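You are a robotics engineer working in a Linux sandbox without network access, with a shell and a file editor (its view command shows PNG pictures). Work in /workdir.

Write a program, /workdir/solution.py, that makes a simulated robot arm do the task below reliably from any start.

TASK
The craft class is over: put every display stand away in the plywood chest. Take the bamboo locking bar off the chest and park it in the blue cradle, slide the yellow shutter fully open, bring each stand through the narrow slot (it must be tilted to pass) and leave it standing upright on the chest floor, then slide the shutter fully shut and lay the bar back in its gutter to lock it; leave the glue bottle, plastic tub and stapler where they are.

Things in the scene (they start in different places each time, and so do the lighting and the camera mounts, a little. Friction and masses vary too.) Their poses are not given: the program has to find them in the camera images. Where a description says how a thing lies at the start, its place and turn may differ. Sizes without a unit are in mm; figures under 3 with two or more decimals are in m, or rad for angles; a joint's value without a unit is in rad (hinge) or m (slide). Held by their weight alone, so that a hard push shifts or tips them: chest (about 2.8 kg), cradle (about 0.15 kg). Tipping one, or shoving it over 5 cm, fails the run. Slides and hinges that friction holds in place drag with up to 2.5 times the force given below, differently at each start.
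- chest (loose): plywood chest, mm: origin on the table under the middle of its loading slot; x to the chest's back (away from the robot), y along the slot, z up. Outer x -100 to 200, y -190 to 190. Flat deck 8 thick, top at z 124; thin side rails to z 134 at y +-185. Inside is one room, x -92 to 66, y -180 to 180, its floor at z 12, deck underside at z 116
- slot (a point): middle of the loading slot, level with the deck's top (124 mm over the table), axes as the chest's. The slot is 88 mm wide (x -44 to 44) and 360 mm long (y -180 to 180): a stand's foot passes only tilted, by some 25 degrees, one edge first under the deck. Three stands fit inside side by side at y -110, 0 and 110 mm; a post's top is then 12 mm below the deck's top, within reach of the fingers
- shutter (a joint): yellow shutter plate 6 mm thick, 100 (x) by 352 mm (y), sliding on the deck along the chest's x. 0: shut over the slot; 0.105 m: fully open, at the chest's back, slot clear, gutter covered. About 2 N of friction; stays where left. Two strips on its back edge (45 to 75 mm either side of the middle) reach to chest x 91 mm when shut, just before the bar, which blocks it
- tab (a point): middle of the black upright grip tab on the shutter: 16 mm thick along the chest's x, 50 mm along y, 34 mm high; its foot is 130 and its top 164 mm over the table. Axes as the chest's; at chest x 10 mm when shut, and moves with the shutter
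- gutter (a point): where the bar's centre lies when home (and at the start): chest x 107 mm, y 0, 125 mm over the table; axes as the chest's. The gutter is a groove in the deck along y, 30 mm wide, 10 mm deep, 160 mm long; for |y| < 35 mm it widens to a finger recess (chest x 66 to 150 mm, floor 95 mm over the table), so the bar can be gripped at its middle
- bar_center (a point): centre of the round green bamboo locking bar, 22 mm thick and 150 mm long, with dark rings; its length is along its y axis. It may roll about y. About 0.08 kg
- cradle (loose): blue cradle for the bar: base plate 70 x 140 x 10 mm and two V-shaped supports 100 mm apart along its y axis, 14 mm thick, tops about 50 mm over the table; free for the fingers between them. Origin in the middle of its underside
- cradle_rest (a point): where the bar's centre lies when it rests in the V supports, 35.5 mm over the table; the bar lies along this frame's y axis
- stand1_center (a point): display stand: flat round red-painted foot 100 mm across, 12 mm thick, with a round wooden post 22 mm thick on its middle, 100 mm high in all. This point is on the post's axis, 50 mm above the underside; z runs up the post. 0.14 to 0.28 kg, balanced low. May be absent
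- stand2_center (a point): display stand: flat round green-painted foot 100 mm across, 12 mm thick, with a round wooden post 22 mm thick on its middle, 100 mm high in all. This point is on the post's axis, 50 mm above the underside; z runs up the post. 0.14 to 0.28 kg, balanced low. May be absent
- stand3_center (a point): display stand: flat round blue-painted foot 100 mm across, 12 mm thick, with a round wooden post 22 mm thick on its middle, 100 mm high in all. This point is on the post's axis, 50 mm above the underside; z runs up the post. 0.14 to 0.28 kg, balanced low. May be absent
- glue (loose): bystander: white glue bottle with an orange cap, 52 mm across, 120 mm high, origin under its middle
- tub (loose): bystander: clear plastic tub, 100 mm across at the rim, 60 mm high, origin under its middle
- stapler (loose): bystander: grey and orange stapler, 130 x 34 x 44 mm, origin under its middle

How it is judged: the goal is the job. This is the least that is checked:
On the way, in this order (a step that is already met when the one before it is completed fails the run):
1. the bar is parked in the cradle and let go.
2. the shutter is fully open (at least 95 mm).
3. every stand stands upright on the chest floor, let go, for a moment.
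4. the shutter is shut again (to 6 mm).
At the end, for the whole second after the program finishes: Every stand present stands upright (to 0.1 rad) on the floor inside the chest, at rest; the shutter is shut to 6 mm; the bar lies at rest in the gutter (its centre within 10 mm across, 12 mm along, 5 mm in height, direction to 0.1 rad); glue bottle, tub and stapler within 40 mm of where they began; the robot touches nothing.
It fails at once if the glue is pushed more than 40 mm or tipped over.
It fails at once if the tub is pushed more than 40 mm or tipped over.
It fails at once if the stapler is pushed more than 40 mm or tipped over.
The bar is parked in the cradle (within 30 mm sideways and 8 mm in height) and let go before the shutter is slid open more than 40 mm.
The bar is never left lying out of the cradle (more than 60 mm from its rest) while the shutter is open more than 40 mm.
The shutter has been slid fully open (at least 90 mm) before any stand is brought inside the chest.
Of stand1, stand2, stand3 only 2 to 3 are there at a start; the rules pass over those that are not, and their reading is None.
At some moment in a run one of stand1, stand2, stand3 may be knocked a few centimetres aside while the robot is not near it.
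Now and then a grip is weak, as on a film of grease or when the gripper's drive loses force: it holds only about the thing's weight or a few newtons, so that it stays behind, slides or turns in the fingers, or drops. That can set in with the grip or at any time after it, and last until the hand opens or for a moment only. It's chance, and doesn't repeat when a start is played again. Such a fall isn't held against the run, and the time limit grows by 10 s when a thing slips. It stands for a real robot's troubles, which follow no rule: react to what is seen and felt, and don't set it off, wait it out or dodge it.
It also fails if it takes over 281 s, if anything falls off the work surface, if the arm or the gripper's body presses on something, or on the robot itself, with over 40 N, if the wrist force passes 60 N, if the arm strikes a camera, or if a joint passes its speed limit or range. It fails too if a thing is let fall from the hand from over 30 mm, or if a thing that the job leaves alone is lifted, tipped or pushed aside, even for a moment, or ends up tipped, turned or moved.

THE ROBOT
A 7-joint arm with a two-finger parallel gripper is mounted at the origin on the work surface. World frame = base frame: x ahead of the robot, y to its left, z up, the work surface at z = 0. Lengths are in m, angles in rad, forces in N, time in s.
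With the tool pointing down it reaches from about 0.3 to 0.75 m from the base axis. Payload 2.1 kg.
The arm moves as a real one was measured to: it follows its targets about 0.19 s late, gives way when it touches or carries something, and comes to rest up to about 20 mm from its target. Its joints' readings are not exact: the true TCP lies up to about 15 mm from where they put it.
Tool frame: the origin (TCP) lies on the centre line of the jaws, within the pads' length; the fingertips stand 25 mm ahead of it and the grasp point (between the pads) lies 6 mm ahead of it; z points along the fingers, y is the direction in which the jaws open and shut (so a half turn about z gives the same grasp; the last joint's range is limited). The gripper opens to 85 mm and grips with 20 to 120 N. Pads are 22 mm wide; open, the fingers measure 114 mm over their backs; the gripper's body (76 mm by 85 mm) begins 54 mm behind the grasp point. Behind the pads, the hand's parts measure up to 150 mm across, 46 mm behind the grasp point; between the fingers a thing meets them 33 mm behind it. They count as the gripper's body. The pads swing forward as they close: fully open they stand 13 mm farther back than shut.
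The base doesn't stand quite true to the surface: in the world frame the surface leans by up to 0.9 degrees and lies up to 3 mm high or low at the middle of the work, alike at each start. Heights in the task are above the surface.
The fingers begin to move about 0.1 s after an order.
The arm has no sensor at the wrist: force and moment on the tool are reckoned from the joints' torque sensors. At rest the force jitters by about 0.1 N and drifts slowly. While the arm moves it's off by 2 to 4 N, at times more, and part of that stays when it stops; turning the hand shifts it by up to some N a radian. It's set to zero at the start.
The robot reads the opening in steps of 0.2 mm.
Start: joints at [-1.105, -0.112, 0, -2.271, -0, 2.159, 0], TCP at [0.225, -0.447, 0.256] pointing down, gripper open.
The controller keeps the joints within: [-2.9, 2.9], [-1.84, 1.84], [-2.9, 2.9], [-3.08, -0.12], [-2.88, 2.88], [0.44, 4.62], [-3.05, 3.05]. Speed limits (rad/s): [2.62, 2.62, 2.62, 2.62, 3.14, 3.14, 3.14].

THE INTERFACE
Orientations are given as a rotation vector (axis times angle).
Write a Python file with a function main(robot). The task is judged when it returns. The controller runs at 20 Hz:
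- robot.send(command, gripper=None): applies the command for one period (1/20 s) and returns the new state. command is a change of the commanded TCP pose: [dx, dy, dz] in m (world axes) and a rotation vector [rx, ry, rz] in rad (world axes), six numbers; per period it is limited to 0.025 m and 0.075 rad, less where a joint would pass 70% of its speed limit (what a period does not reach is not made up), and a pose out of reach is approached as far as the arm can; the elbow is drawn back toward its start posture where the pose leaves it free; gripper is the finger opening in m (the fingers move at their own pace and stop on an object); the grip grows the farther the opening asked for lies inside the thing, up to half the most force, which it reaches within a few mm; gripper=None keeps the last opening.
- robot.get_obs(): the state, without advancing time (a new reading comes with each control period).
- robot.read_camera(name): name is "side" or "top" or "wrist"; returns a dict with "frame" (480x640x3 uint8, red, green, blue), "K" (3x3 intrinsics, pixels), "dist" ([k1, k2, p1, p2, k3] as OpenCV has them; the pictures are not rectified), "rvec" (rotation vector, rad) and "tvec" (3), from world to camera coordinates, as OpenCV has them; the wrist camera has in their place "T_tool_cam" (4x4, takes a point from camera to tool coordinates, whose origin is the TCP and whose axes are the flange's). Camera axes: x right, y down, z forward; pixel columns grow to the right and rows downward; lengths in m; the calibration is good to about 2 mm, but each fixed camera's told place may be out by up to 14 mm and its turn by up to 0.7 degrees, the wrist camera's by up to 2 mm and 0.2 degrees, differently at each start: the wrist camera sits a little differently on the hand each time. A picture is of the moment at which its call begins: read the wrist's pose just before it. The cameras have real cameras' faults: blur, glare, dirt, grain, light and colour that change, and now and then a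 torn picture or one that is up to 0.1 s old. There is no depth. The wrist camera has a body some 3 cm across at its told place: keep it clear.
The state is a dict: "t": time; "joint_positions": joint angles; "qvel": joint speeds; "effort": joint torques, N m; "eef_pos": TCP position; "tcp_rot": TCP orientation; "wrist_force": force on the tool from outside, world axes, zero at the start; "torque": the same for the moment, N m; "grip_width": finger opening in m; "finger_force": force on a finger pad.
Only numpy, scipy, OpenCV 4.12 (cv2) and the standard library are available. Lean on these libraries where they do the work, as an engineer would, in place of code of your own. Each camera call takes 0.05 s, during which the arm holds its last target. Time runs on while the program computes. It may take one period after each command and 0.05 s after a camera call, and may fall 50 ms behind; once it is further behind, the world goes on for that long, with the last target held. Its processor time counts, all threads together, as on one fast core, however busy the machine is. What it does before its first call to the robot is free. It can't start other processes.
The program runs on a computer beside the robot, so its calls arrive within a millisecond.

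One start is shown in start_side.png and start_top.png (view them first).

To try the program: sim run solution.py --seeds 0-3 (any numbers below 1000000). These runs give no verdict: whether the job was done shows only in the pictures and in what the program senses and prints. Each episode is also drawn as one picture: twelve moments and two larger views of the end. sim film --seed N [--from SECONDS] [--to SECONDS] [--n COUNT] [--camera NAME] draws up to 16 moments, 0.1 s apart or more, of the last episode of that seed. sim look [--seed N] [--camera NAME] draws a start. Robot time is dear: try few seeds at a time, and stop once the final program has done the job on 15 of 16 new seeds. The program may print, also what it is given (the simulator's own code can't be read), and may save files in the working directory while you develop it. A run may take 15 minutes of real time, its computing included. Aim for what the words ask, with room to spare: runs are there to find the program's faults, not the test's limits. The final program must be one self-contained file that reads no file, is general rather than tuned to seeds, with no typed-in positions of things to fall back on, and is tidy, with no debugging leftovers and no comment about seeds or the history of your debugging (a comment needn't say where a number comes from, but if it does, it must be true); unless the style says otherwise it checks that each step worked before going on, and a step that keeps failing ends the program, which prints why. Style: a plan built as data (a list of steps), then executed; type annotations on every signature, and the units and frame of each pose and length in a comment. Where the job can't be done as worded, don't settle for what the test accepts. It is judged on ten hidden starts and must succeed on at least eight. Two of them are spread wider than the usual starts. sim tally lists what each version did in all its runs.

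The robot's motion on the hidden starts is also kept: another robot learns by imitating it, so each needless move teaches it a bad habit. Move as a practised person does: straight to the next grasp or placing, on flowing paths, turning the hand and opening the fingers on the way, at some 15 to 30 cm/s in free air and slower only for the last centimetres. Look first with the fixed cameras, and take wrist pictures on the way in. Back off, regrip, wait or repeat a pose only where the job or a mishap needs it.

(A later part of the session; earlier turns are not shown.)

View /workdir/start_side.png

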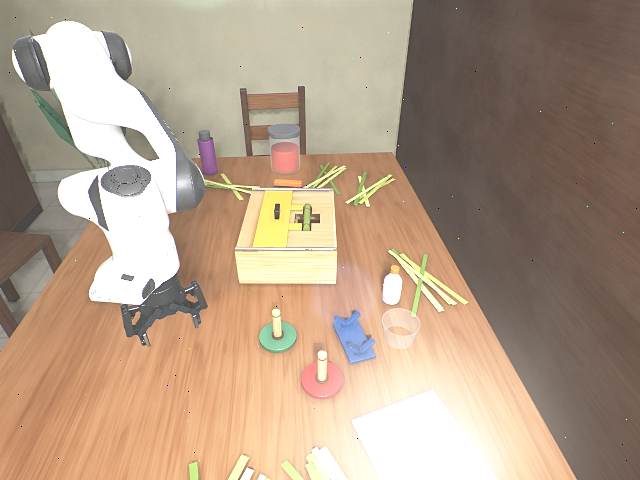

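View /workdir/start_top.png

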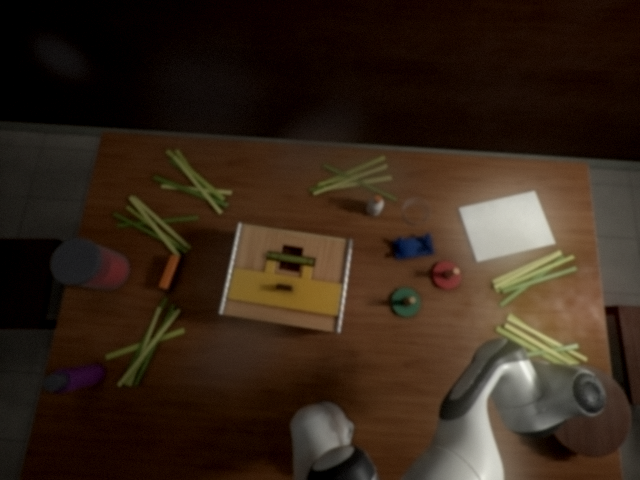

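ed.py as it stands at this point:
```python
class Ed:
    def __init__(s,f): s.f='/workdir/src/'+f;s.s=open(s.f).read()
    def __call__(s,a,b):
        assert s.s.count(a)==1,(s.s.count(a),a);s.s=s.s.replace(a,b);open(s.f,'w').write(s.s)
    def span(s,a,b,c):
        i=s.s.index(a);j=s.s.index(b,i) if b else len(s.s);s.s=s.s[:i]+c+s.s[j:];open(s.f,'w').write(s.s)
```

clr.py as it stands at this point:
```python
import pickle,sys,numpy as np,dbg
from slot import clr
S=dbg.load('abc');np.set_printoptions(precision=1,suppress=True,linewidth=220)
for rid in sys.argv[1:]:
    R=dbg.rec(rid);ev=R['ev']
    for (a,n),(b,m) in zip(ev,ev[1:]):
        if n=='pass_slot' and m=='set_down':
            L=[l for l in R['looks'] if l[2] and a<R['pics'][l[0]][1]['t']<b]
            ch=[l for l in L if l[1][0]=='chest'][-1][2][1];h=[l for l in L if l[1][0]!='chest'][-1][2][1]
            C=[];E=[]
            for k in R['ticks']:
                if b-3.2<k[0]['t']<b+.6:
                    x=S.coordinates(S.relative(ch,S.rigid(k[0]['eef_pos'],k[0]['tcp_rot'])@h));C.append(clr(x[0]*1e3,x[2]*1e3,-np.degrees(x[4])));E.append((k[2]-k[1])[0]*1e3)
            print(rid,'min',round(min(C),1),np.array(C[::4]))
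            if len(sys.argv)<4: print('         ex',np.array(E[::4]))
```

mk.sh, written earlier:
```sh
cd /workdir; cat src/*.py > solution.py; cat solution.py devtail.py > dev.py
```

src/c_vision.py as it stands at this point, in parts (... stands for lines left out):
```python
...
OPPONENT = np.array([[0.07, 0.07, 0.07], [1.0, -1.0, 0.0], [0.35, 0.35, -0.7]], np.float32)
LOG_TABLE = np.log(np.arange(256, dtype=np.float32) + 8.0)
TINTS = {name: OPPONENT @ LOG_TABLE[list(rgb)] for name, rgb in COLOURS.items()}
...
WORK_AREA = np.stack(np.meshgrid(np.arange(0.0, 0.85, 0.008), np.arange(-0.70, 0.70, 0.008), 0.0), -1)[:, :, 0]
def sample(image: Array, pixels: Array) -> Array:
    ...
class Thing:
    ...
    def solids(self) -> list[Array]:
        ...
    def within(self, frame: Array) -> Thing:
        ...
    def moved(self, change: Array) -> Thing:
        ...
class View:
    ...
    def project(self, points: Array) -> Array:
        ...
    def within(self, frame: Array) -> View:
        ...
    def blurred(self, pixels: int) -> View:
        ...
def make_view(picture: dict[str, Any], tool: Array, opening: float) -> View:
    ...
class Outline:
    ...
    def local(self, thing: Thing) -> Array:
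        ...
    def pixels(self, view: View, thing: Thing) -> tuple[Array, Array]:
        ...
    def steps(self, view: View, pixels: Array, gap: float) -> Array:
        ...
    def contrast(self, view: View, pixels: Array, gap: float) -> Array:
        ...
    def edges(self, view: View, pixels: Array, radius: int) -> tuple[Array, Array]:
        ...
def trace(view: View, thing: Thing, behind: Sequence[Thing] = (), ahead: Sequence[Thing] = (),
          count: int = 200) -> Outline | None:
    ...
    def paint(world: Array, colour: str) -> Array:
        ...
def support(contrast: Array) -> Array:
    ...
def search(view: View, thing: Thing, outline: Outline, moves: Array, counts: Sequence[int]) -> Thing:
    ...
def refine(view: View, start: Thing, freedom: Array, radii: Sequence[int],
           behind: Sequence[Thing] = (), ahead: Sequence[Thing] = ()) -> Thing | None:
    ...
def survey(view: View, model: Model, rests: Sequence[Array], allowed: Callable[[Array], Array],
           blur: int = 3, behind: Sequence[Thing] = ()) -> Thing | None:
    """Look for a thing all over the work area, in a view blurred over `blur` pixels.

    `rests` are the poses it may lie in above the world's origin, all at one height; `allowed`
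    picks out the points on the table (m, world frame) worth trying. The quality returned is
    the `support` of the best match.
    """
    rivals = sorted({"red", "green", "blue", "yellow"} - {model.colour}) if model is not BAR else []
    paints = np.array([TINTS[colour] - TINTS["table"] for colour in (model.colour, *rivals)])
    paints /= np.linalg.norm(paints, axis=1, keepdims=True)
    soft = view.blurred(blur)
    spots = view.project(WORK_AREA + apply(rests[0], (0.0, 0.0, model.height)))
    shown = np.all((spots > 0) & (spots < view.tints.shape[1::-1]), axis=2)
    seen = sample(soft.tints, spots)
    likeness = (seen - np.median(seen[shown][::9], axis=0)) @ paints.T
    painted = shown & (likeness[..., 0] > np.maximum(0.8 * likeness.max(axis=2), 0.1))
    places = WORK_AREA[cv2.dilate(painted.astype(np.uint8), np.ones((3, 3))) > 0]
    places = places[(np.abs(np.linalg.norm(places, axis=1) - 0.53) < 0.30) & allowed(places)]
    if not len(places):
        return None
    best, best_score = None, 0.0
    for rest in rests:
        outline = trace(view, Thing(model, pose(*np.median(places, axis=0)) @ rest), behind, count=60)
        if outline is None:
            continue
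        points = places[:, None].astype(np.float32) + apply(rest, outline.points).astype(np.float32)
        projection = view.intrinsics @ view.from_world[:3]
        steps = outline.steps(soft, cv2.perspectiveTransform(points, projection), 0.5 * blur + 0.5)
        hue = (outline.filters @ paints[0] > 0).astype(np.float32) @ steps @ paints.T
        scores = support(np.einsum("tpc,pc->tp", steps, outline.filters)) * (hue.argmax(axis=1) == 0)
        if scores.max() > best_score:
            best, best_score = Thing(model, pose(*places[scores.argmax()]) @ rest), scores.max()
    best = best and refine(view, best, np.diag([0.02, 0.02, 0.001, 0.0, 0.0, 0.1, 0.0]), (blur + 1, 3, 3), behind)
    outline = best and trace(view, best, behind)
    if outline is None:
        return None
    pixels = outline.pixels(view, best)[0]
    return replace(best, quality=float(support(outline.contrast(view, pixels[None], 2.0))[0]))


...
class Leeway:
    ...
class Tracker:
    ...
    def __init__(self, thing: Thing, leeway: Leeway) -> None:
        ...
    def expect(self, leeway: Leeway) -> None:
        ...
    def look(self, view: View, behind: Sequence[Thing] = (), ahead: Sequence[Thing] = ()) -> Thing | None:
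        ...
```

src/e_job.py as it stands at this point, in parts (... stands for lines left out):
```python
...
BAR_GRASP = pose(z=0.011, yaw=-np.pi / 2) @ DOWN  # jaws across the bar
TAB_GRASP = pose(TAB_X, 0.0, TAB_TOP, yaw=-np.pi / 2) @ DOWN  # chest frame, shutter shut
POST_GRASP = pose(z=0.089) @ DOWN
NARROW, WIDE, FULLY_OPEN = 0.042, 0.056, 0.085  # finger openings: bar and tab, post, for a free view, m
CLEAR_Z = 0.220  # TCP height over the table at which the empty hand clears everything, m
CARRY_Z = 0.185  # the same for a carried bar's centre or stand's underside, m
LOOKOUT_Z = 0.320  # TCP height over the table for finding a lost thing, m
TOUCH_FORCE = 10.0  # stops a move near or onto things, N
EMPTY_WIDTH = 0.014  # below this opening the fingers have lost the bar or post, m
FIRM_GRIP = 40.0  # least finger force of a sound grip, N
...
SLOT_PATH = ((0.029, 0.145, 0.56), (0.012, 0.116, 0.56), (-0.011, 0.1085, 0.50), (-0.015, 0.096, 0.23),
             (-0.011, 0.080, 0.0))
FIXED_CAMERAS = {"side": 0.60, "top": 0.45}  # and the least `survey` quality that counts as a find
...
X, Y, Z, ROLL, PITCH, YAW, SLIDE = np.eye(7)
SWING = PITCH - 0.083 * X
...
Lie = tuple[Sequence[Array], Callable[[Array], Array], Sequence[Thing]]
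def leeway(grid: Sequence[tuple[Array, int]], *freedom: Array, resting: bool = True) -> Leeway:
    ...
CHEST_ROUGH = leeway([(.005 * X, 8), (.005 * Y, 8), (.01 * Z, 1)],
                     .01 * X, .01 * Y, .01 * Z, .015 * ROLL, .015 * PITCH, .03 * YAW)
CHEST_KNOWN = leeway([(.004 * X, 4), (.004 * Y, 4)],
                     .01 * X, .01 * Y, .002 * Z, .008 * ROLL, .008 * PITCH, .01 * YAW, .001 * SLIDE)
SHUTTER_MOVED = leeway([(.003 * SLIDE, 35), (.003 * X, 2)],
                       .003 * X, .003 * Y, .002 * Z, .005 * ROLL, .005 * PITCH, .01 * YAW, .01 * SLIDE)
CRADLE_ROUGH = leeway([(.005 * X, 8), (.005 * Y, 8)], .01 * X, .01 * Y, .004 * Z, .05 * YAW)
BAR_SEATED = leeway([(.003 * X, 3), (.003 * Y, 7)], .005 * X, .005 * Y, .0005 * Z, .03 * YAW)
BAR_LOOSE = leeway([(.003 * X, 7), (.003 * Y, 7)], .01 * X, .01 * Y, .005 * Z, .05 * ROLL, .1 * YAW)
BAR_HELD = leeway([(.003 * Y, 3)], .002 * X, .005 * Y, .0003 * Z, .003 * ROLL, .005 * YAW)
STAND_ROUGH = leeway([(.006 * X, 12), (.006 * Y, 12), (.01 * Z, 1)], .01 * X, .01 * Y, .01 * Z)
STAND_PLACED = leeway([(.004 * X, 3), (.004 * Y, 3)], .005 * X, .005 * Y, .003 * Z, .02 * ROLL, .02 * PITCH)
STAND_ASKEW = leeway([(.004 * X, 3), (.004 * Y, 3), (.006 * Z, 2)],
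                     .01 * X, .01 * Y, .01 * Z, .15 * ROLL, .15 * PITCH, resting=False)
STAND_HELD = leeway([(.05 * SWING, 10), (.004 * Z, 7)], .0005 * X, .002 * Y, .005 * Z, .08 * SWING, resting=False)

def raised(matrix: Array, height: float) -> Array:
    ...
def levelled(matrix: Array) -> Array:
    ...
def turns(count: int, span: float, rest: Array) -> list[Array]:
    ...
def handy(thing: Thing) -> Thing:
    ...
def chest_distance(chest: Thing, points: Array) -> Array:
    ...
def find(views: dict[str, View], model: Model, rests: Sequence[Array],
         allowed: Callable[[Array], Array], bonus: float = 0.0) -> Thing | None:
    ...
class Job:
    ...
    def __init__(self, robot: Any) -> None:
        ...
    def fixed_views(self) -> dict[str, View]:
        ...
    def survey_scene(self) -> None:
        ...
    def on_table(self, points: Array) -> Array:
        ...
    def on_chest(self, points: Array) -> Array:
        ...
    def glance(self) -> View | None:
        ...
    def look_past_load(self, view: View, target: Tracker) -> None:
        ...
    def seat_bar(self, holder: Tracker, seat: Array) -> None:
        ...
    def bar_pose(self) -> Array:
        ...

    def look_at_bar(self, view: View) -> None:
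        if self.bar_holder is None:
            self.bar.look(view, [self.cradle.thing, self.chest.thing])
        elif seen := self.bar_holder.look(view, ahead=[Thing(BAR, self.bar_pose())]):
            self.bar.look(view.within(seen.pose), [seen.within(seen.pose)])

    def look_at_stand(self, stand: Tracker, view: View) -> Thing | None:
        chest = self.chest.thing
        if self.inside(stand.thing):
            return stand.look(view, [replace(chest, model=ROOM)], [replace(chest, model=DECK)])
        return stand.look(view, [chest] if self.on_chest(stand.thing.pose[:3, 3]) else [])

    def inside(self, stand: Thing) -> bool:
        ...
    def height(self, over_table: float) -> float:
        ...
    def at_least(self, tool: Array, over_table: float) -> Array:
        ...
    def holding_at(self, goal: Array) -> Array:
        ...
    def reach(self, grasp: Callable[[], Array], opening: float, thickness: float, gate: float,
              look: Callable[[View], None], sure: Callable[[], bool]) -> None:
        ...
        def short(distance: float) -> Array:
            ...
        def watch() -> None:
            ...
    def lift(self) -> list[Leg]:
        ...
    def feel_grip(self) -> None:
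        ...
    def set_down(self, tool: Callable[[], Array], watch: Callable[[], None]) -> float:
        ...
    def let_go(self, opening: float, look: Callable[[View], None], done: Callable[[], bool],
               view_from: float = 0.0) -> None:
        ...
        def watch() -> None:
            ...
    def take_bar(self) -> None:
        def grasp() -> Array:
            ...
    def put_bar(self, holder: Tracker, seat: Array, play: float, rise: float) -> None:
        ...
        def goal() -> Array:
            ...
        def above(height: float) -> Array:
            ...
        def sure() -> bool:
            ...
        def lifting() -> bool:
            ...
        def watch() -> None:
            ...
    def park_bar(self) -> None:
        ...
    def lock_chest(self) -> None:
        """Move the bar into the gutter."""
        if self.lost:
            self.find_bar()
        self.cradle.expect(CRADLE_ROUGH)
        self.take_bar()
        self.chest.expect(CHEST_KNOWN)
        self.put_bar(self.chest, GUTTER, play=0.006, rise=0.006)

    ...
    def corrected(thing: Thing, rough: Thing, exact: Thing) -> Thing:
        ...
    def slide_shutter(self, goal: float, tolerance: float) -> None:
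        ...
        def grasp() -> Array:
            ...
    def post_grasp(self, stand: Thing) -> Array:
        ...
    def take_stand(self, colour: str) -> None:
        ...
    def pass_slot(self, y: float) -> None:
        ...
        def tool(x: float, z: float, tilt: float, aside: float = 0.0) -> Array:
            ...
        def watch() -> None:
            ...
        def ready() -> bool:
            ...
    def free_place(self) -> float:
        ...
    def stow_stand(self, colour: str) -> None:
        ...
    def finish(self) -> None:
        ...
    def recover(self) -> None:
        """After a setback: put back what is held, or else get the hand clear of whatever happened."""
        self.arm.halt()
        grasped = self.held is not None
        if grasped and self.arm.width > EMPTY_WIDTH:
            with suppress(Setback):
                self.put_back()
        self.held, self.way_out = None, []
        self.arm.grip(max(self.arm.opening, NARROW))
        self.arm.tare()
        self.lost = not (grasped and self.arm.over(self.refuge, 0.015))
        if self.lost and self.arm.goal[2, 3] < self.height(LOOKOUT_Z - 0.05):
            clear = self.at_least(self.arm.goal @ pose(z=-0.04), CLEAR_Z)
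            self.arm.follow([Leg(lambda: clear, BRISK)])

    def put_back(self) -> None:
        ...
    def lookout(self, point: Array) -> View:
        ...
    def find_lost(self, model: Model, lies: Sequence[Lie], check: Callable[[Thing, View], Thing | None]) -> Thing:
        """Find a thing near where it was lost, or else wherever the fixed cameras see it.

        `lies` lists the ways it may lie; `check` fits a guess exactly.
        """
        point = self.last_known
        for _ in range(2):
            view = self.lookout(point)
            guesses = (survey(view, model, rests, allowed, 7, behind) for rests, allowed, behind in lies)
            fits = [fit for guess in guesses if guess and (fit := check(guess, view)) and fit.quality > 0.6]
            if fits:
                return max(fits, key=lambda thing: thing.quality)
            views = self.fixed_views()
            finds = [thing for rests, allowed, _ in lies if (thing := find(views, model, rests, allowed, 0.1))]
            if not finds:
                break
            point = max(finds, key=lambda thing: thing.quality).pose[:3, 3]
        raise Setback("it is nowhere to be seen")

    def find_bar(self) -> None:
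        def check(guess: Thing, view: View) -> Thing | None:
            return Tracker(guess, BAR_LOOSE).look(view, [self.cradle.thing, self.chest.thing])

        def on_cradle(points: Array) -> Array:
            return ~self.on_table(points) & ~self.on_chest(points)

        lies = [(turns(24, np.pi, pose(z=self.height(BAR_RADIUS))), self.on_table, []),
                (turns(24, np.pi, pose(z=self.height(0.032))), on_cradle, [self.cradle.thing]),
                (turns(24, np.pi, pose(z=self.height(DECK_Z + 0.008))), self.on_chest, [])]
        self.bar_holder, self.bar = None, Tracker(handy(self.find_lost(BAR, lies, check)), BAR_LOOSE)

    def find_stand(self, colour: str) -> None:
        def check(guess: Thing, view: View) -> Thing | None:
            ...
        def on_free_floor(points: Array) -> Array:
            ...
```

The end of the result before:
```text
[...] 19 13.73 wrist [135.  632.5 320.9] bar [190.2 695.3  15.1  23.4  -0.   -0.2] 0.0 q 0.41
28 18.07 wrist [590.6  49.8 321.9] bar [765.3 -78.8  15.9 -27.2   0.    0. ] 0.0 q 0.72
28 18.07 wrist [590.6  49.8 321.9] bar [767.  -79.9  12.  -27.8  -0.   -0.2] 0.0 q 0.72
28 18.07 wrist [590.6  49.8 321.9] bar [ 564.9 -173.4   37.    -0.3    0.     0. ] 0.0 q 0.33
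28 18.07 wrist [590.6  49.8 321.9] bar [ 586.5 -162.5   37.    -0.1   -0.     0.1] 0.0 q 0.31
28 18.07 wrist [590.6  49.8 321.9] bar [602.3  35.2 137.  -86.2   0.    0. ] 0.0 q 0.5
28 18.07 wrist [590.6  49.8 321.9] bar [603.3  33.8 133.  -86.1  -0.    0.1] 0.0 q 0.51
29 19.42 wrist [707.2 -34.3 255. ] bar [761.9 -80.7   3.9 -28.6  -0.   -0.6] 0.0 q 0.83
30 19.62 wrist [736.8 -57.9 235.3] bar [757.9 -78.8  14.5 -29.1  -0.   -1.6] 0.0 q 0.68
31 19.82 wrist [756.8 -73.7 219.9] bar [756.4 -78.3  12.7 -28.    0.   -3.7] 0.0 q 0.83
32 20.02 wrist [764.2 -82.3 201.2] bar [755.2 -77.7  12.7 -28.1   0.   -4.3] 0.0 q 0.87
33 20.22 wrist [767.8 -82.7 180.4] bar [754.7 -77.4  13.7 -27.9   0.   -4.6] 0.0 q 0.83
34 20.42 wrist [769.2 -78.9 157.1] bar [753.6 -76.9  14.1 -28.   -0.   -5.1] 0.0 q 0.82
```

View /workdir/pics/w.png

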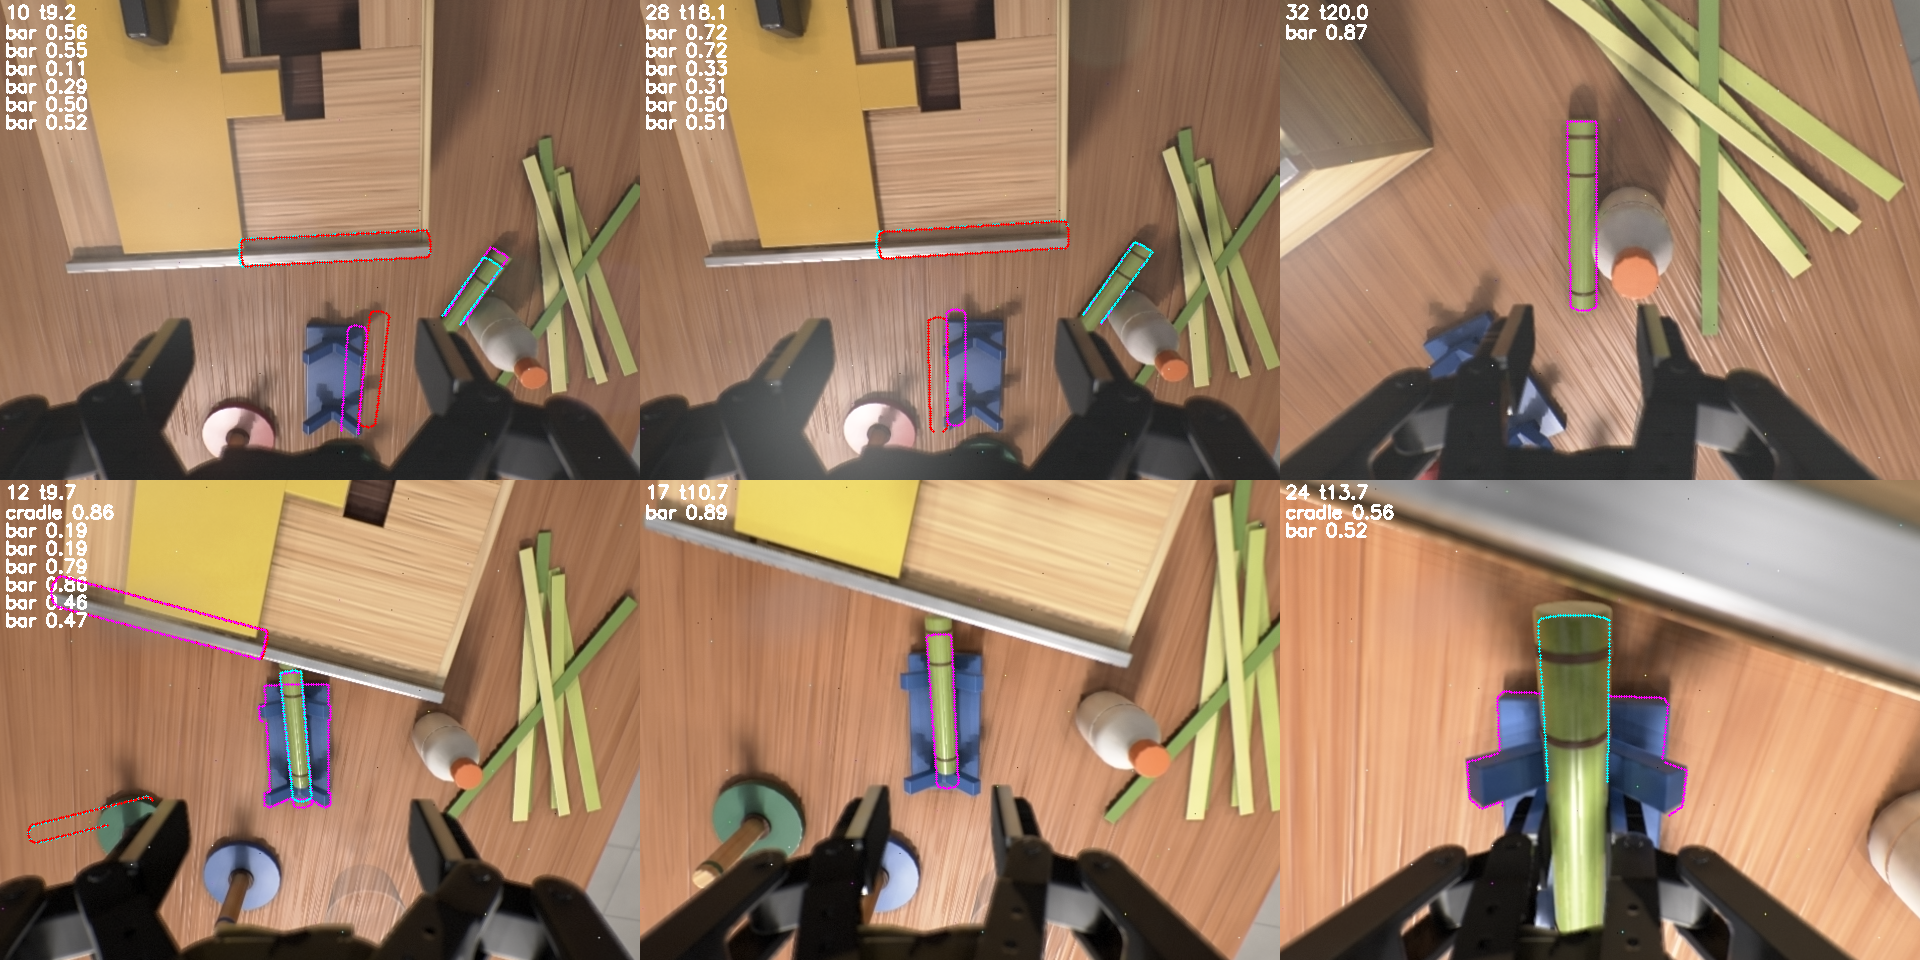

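```bash
cd /workdir; python3 - <<'E'
from ed import Ed
r=Ed('c_vision.py')
r('''sorted({"red", "green", "blue", "yellow"} - {model.colour}) if model is not BAR else []''','''["red", "blue"] if model is BAR else sorted({"red", "green", "blue", "yellow"} - {model.colour})''')
r=Ed('e_job.py')
r(".0003 * Z, .003 * ROLL, .005 * YAW)",".001 * Z, .01 * ROLL, .005 * YAW)")
r("rise=0.006","rise=0.007")
r('''            self.bar.look(view, [self.cradle.thing, self.chest.thing])
''','''            self.look_at_loose_bar(self.bar, view)
''')
r('''    def look_at_stand(''','''    def look_at_loose_bar(self, bar: Tracker, view: View) -> Thing | None:
        if self.on_chest(bar.thing.pose[:3, 3]):
            return bar.look(view, [self.chest.thing])
        return bar.look(view, [self.cradle.thing], [self.chest.thing])

    def look_at_stand(''')
r("return Tracker(guess, BAR_LOOSE).look(view, [self.cradle.thing, self.chest.thing])","return self.look_at_loose_bar(Tracker(guess, BAR_LOOSE), view)")
r('''                self.put_back()
''','''                self.put_back()
        if grasped:  # a dropped thing flies on a little
            self.last_known = (self.last_known + self.arm.goal[:3, 3]) / 2
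''')
r.span("        point = self.last_known\n","    def find_bar",'''        def nearby(allowed: Callable[[Array], Array], points: Array) -> Array:
            return allowed(points) & (np.linalg.norm((points - self.last_known)[:, :2], axis=1) < 0.35)

        point = self.last_known
        for _ in range(3):
            view = self.lookout(point)
            guesses = (survey(view, model, rests, allowed, 7, behind) for rests, allowed, behind in lies)
            finds = [fit for guess in guesses if guess and (fit := check(guess, view))]
            if not finds:
                views = self.fixed_views()
                finds = [thing for rests, allowed, _ in lies
                         if (thing := find(views, model, rests, partial(nearby, allowed), 0.1))]
            elif (best := max(finds, key=lambda thing: thing.quality)).quality > 0.7:
                return best
            if not finds:
                break
            point = max(finds, key=lambda thing: thing.quality).pose[:3, 3]
        raise Setback("it is nowhere to be seen")

''')
E
sh mk.sh; sim run dev.py --seeds 11-18 | grep -v drawn
```

```text
seed 11: ran (75.48 s, 0.82 s of it while the program computed)
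  peaks (forces smoothed over 0.04 s; joint_speed as a share of its limit): {'wrist_N': 10.72, 'joint_speed': 0.43}
  printed:
    [74.0] The stands are put away and the chest is locked.
    rec 96704
seed 12: ran (79.33 s, 0.78 s of it while the program computed)
  peaks (forces smoothed over 0.04 s; joint_speed as a share of its limit): {'wrist_N': 10.14, 'joint_speed': 0.44}
  printed:
    [20.5] Trying to stow the red stand: the grip is weak.
    [23.7] Trying to stow the red stand: the grip is weak.
    [77.9] The stands are put away and the chest is locked.
    rec 21418
seed 13: ran (61.67 s, 1.12 s of it while the program computed)
  peaks (forces smoothed over 0.04 s; joint_speed as a share of its limit): {'wrist_N': 9.78, 'joint_speed': 0.45}
  printed:
    [6.3] Trying to park the bar in the cradle: the grip is weak.
    [60.2] The stands are put away and the chest is locked.
    rec 71734
seed 14: ran (70.69 s, 0.64 s of it while the program computed)
  peaks (forces smoothed over 0.04 s; joint_speed as a share of its limit): {'wrist_N': 9.72, 'joint_speed': 0.46}
  printed:
    [69.3] The stands are put away and the chest is locked.
    rec 00725
seed 15: ran (73.75 s, 0.8 s of it while the program computed)
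  peaks (forces smoothed over 0.04 s; joint_speed as a share of its limit): {'wrist_N': 8.78, 'joint_speed': 0.44}
  printed:
    [72.3] The stands are put away and the chest is locked.
    rec 86612
seed 16: ran (71.77 s, 0.52 s of it while the program computed)
  peaks (forces smoothed over 0.04 s; joint_speed as a share of its limit): {'wrist_N': 9.31, 'joint_speed': 0.51}
  printed:
    [70.4] The stands are put away and the chest is locked.
    rec 11116
seed 17: ran (77.18 s, 0.62 s of it while the program computed)
  peaks (forces smoothed over 0.04 s; joint_speed as a share of its limit): {'wrist_N': 12.01, 'joint_speed': 0.57}
  printed:
    [32.4] Trying to stow the blue stand: the grip is weak.
    [49.9] Trying to stow the green stand: the grip is weak.
    [75.8] The stands are put away and the chest is locked.
    rec 28323
seed 18: ran (76.09 s, 0.79 s of it while the program computed)
  peaks (forces smoothed over 0.04 s; joint_speed as a share of its limit): {'wrist_N': 7.59, 'joint_speed': 0.45}
  printed:
    [5.8] Trying to park the bar in the cradle: the grip is weak.
    [17.6] Trying to open the shutter: the shutter stopped short.
    [21.0] Trying to open the shutter: the shutter stopped short.
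    [24.5] Trying to open the shutter: the shutter stopped short.
    [27.9] Trying to open the shutter: the shutter stopped short.
    [74.7] The stands are put away and the chest is locked.
    rec 47654
8 run
```

```bash
cd /workdir; python3 summ.py 96704 21418 71734 00725 86612 11116 28323 47654; python3 rep.py 47654 looks 13 32;python3 rep.py 47654 ticks 15.3 17.6 2; python3 clr.py 96704 21418 00725 86612 11116 28323 47654 | cut -c1-15|xargs; python3 rep.py 28323 plot
```

View /workdir/pics/p.png

```text
96704 down dz5.0 F6.2 | slot F4.1 e[7.7 5.2] | down dz4.2 F8.3 | slot F3.7 e[7.7 1.8] | down dz1.9 F3.5 | slot F4.0 e[9.  2.1] | down dz0.5 F0.7 | down dz0.4 F0.2
    q {'chest': (27, 0.83, 0.94), 'bar': (23, 0.71, 0.93), 'cradle': (14, 0.71, 0.83), 'blue': (11, 0.84, 0.86), 'green': (10, 0.64, 0.86), 'red': (9, 0.72, 0.81)}
    bar [109.1  -2.  124.7] shutter -0.1 max 105.4 chest moved [0.4 1.8 0.8] placed [array([-10. , 118.4,  10.1]), array([-8.6,  5.9,  9.6]), array([ -10.3, -111.3,    9.9])]
21418 down dz8.3 F7.6 | down dz1.1 F2.2 | down dz-1.6 F2.3 | slot F4.0 e[8.  4.6] | down dz2.1 F1.8 | slot F4.0 e[5.9 4. ] | down dz3.0 F6.3 | slot F5.1 e[6.4 4.9] | down dz1.3 F2.4 | down dz1.9 F1.9
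    q {'chest': (28, 0.59, 0.78), 'bar': (23, 0.69, 0.93), 'cradle': (14, 0.8, 0.89), 'red': (13, 0.32, 0.81), 'green': (11, 0.77, 0.85), 'blue': (11, 0.81, 0.91)}
    bar [108.9  -0.6 125.4] shutter 0.1 max 105.2 chest moved [-1.4  1.1  0.2] placed [array([ -9.6, 117.3,  12. ]), array([-8. ,  3.6, 12.1]), array([  -8.1, -111.5,   10.6])]
    weak at [ 6.4 20.5 23.7] [ 6.4 15.6 10.2]
71734 down dz4.5 F-0.1 | down dz9.5 F5.6 | slot F4.4 e[8.7 5.9] | down dz3.3 F3.8 | slot F4.2 e[6.8 3.6] | down dz1.8 F-2.0 | down dz-0.3 F-0.4
    q {'chest': (26, 0.63, 0.83), 'bar': (25, 0.6, 0.92), 'cradle': (14, 0.72, 0.87), 'green': (10, 0.83, 0.9), 'red': (9, 0.7, 0.82)}
    bar [109.6   0.6 125.1] shutter 0.1 max 105.1 chest moved [-1.9  0.1  0.4] placed [array([-8.9, 78.7,  9.6]), array([ -7.1, -75. ,   7.6])]
    weak at [6.3] [28.2]
00725 down dz6.2 F4.6 | slot F4.5 e[7.3 3.5] | down dz1.3 F0.7 | slot F4.1 e[8.1 6.2] | down dz1.8 F4.6 | slot F5.6 e[5.6 5.9] | down dz1.3 F-0.2 | down dz-0.8 F-1.2
    q {'chest': (28, 0.73, 0.83), 'bar': (24, 0.6, 0.93), 'cradle': (14, 0.73, 0.89), 'blue': (10, 0.81, 0.88), 'green': (11, 0.72, 0.88), 'red': (11, 0.77, 0.84)}
    bar [109.5  -1.2 125.3] shutter 0.0 max 105.2 chest moved [-0.8  1.3  0.5] placed [array([ -9.3, 116. ,   9.9]), array([-7.5,  0.8, 10.1]), array([  -9.2, -114.8,   10.2])]
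    weak at [6.1] [5.7]
86612 down dz7.6 F4.2 | slot F4.0 e[6.7 5.2] | down dz3.8 F5.8 | slot F4.6 e[6.5 2.7] | down dz2.6 F5.5 | slot F4.5 e[5.8 3. ] | down dz3.1 F4.9 | down dz0.5 F1.1
    q {'chest': (28, 0.71, 0.84), 'bar': (23, 0.63, 0.87), 'cradle': (13, 0.7, 0.87), 'red': (10, 0.69, 0.83), 'blue': (10, 0.7, 0.78), 'green': (11, 0.73, 0.84)}
    bar [110.8   1.5 125. ] shutter 0.1 max 105.2 chest moved [-1.7  1.7  0.9] placed [array([ -9.7, 118.4,  10.6]), array([-8.5,  6.4,  9.6]), array([  -8. , -109.4,   10.5])]
11116 down dz6.9 F4.4 | slot F4.4 e[8.4 6.8] | down dz2.2 F-0.2 | slot F5.9 e[7.6 8.3] | down dz2.0 F-2.4 | slot F5.9 e[6.9 6.7] | down dz1.8 F-0.1 | down dz0.6 F1.2
    q {'chest': (27, 0.7, 0.83), 'bar': (23, 0.62, 0.93), 'cradle': (14, 0.71, 0.88), 'green': (10, 0.73, 0.88), 'red': (11, 0.8, 0.84), 'blue': (11, 0.75, 0.88)}
    bar [109.   -1.1 125.3] shutter 0.1 max 105.2 chest moved [-1.8  0.6  0.4] placed [array([ -9. , 116.2,  12.3]), array([-8.9,  1.9, 10.1]), array([  -7.5, -113.7,    9.6])]
28323 down dz5.7 F2.4 | slot F4.3 e[6.1 3. ] | down dz8.8 F10.0 | down dz1.7 F2.8 | slot F4.2 e[6.9 4.1] | down dz0.6 F0.1 | down dz4.0 F4.5 | slot F5.6 e[4.5 8.8] | down dz-0.4 F0.3 | down dz1.1 F3.9
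    q {'chest': (27, 0.62, 0.81), 'bar': (22, 0.62, 0.93), 'cradle': (13, 0.68, 0.79), 'red': (11, 0.77, 0.84), 'blue': (12, 0.73, 0.89), 'green': (13, 0.69, 0.86)}
    bar [109.1  -0.5 125.3] shutter 0.2 max 105.0 chest moved [-0.9  2.3  0.7] placed [array([-11.2, 117.6,  11.4]), array([-11. ,   1.8,  10. ]), array([ -10.1, -113.7,   10.5])]
    weak at [32.4 49.9] [34.3 20.1]
47654 down dz2.3 F2.2 | down dz7.3 F4.0 | slot F4.7 e[7.  2.9] | down dz4.4 F6.5 | slot F4.0 e[7.8 6.3] | down dz1.3 F4.7 | down dz0.2 F1.3
    q {'chest': (39, 0.68, 0.82), 'bar': (24, 0.48, 0.92), 'cradle': (13, 0.75, 0.89), 'blue': (10, 0.78, 0.9), 'green': (10, 0.69, 0.83)}
    bar [108.2  -1.  125.2] shutter 0.1 max 105.2 chest moved [-1.1  1.5  0.7] placed [array([-8.5, 79.7, 10.3]), array([ -9.9, -73.7,  11.2])]
    weak at [5.8] [13.6]
18 14.18 wrist [479.6  90.6 257.5] chest [448.2 148.4   6.7  -5.2  -2.1  -0.4] 0.3 q 0.91
19 14.38 wrist [460.5 129.5 259. ] chest [448.7 149.9   7.3  -5.3  -2.1  -0.3] 0.3 q 0.96
20 17.38 wrist [561.  135.8 172.6] chest [455.9 149.4   5.7  -5.2  -2.2  -0.3] 96.5 q 0.74
21 17.98 wrist [566.8 140.1 182.1] chest [447.6 150.    5.2  -5.2  -2.3  -0.3] 105.2 q 0.94
22 18.18 wrist [565.  138.6 192.9] chest [447.8 150.1   5.1  -5.2  -2.3  -0.3] 105.2 q 0.9
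23 20.73 wrist [555.5 142.2 172.8] chest [456.4 149.6   5.5  -5.2  -2.3  -0.3] 95.5 q 0.74
24 21.32 wrist [559.5 141.4 183.4] chest [456.4 149.6   5.1  -5.2  -2.3  -0.2] 95.6 q 0.76
25 21.52 wrist [560.1 141.5 192.6] chest [448.  150.2   5.   -5.2  -2.4  -0.3] 104.5 q 0.93
26 21.73 wrist [559.8 141.4 208. ] chest [448.2 150.1   5.   -5.3  -2.3  -0.3] 104.4 q 0.87
27 24.27 wrist [556.  141.7 172.7] chest [454.5 149.9   5.2  -5.2  -2.3  -0.3] 96.7 q 0.76
28 24.88 wrist [559.8 141.5 184.5] chest [447.7 150.4   5.   -5.2  -2.3  -0.3] 103.8 q 0.93
29 25.07 wrist [560.2 141.3 193.1] chest [447.9 150.3   5.1  -5.2  -2.3  -0.3] 103.8 q 0.94
30 27.62 wrist [554.8 141.3 173. ] chest [454.  150.1   5.2  -5.2  -2.4  -0.2] 96.2 q 0.73
31 28.23 wrist [560.2 141.4 183.4] chest [447.8 150.5   4.9  -5.2  -2.4  -0.2] 102.8 q 0.91
32 28.43 wrist [561.  141.4 191.5] chest [447.9 150.3   5.   -5.2  -2.3  -0.2] 102.8 q 0.91
33 31.02 wrist [554.  141.5 173.5] chest [447.6 150.7   4.8  -5.2  -2.4  -0.2] 101.3 q 0.82
15.38 [453.4 150.4 173.6 -95.2  -0.   -0.3] err [ 0.5  0.7  1.   0.1 -0.  -0.3] trim [-0.7  1.2  3.2] F [-0.7 -1.1 -0.4] 42.0 0
15.47 [453.6 150.6 173.  -95.2  -0.   -0.2] err [ 0.7  0.9  2.   0.1 -0.  -0.2] trim [-0.7  1.2  3.2] F [-1.1 -0.9  0.1] 42.0 0
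15.57 [453.8 150.8 173.1 -95.2  -0.   -0.2] err [ 1.   1.1  2.4  0.1 -0.  -0.2] trim [-0.7  1.2  3.2] F [-1.  -0.9  0.7] 28.7 0
15.68 [454.  150.8 173.3 -95.1  -0.   -0.1] err [ 1.2  1.1  2.4  0.1 -0.  -0.1] trim [-0.7  1.2  3.2] F [-0.  -2.1 -2.5] 14.8 61
15.78 [454.7 150.8 173.3 -95.1  -0.1   0.1] err [ 1.9  1.1  2.2  0.1 -0.1  0.1] trim [-1.   0.9  2.6] F [-1.9  1.5  1.2] 14.8 60
15.88 [454.8 150.7 173.4 -95.1  -0.1   0.2] err [ 1.8  1.1  2.1  0.1 -0.1  0.2] trim [-1.5  0.7  2.1] F [-2.1  1.5  1.2] 14.8 59
15.97 [454.9 150.7 173.4 -95.1  -0.    0.2] err [ 0.9  1.1  2.1  0.1 -0.   0.2] trim [-1.9  0.4  1.5] F [-1.9  2.1 -0.6] 14.8 59
16.07 [455.4 150.6 173.4 -95.1  -0.    0.2] err [-1.9  1.4  2.   0.1 -0.   0.2] trim [-2.   0.1  1. ] F [-1.6  2.8  0. ] 14.8 59
16.18 [459.2 150.3 173.5 -95.1  -0.    0.3] err [-5.3  1.7  1.8  0.1 -0.   0.3] trim [-1.3 -0.3  0.5] F [-1.   2.9 -2.6] 14.8 58
16.27 [469.  149.3 173.7 -95.3  -0.    0.6] err [-6.8  1.7  1.6  0.  -0.   0.6] trim [ 0.1 -0.7  0.1] F [-3.2  1.5 -2.7] 14.8 58
16.38 [484.  147.8 174.  -95.3   0.    0.8] err [-6.5  1.5  1.3 -0.   0.   0.8] trim [ 1.8 -1.1 -0.3] F [-5.   1.2 -3.1] 14.8 58
16.48 [501.  146.  174.2 -95.2   0.1   0.7] err [-5.3  1.2  1.   0.   0.1  0.7] trim [ 3.4 -1.5 -0.6] F [-1.2  3.  -3.3] 14.8 59
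16.57 [518.8 144.1 174.5 -95.2   0.1   0.6] err [-2.9  0.7  0.7  0.   0.1  0.6] trim [ 4.6 -1.7 -0.8] F [-2.4  1.5  0.8] 14.8 59
16.68 [534.9 142.4 174.7 -95.2   0.1   0.5] err [-0.2  0.3  0.4  0.   0.1  0.5] trim [ 5.1 -1.9 -1. ] F [-1.6  3.2  0.7] 14.8 59
16.77 [547.5 141.1 174.9 -95.3   0.1   0.5] err [ 1.8 -0.1  0.3  0.   0.1  0.5] trim [ 5.  -1.9 -1.1] F [-1.2  0.7  1.3] 14.8 60
16.88 [555.9 140.2 175.1 -95.3   0.1   0.4] err [ 2.8 -0.3  0.1  0.   0.1  0.4] trim [ 4.5 -1.9 -1.1] F [-0.7  0.5  1. ] 14.8 60
16.98 [556.8 140.  175.1 -95.2  -0.2  -0.2] err [-0.9 -0.  -0.   0.1 -0.2 -0.2] trim [ 4.  -1.8 -1.1] F [-5.9  3.   1.5] 14.8 64
17.07 [556.9 140.  175.1 -95.2  -0.2  -0.3] err [-3.3  0.2 -0.1  0.1 -0.2 -0.3] trim [ 4.4 -1.9 -1.1] F [-6.1  3.2  2. ] 14.8 65
17.18 [556.9 140.  175.1 -95.2  -0.2  -0.3] err [-4.3  0.3 -0.2  0.1 -0.2 -0.3] trim [ 4.4 -1.9 -1.1] F [-6.   3.4  2.3] 14.8 65
17.27 [558.3 138.6 173.8 -95.3  -0.2  -0.4] err [-3.1 -1.1 -1.5 -0.  -0.2 -0.4] trim [ 4.4 -1.9 -1.1] F [-0.8  3.  -1.3] 28.3 0
17.38 [561.  135.8 172.6 -95.4  -0.3  -0.4] err [-0.2 -3.9 -2.6 -0.1 -0.3 -0.4] trim [ 4.6 -1.5 -0.9] F [ 1.   0.4 -0.3] 41.5 0
17.52 [563.2 134.1 171.8 -95.5  -0.3  -0.3] err [ 2.1 -5.6 -3.5 -0.2 -0.3 -0.3] trim [ 4.3 -0.2 -0.1] F [ 0.5 -1.1  0.5] 42.0 0
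96704 min 5.7 [ 96704 min 7.5 [ 96704 min 6.6 [ 21418 min 8.7 [ 21418 min 7.7 [ 21418 min 6.5 [ 00725 min 6.6 [ 00725 min 6.1 [ 00725 min 6.9 [ 86612 min 7.8 [ 86612 min 7.9 [ 86612 min 6.4 [ 11116 min 5.4 [ 11116 min 6.0 [ 11116 min 5.9 [ 28323 min 8.0 [ 28323 min 6.7 [ 28323 min 7.1 [ 47654 min 7.4 [ 47654 min 6.7 [
```

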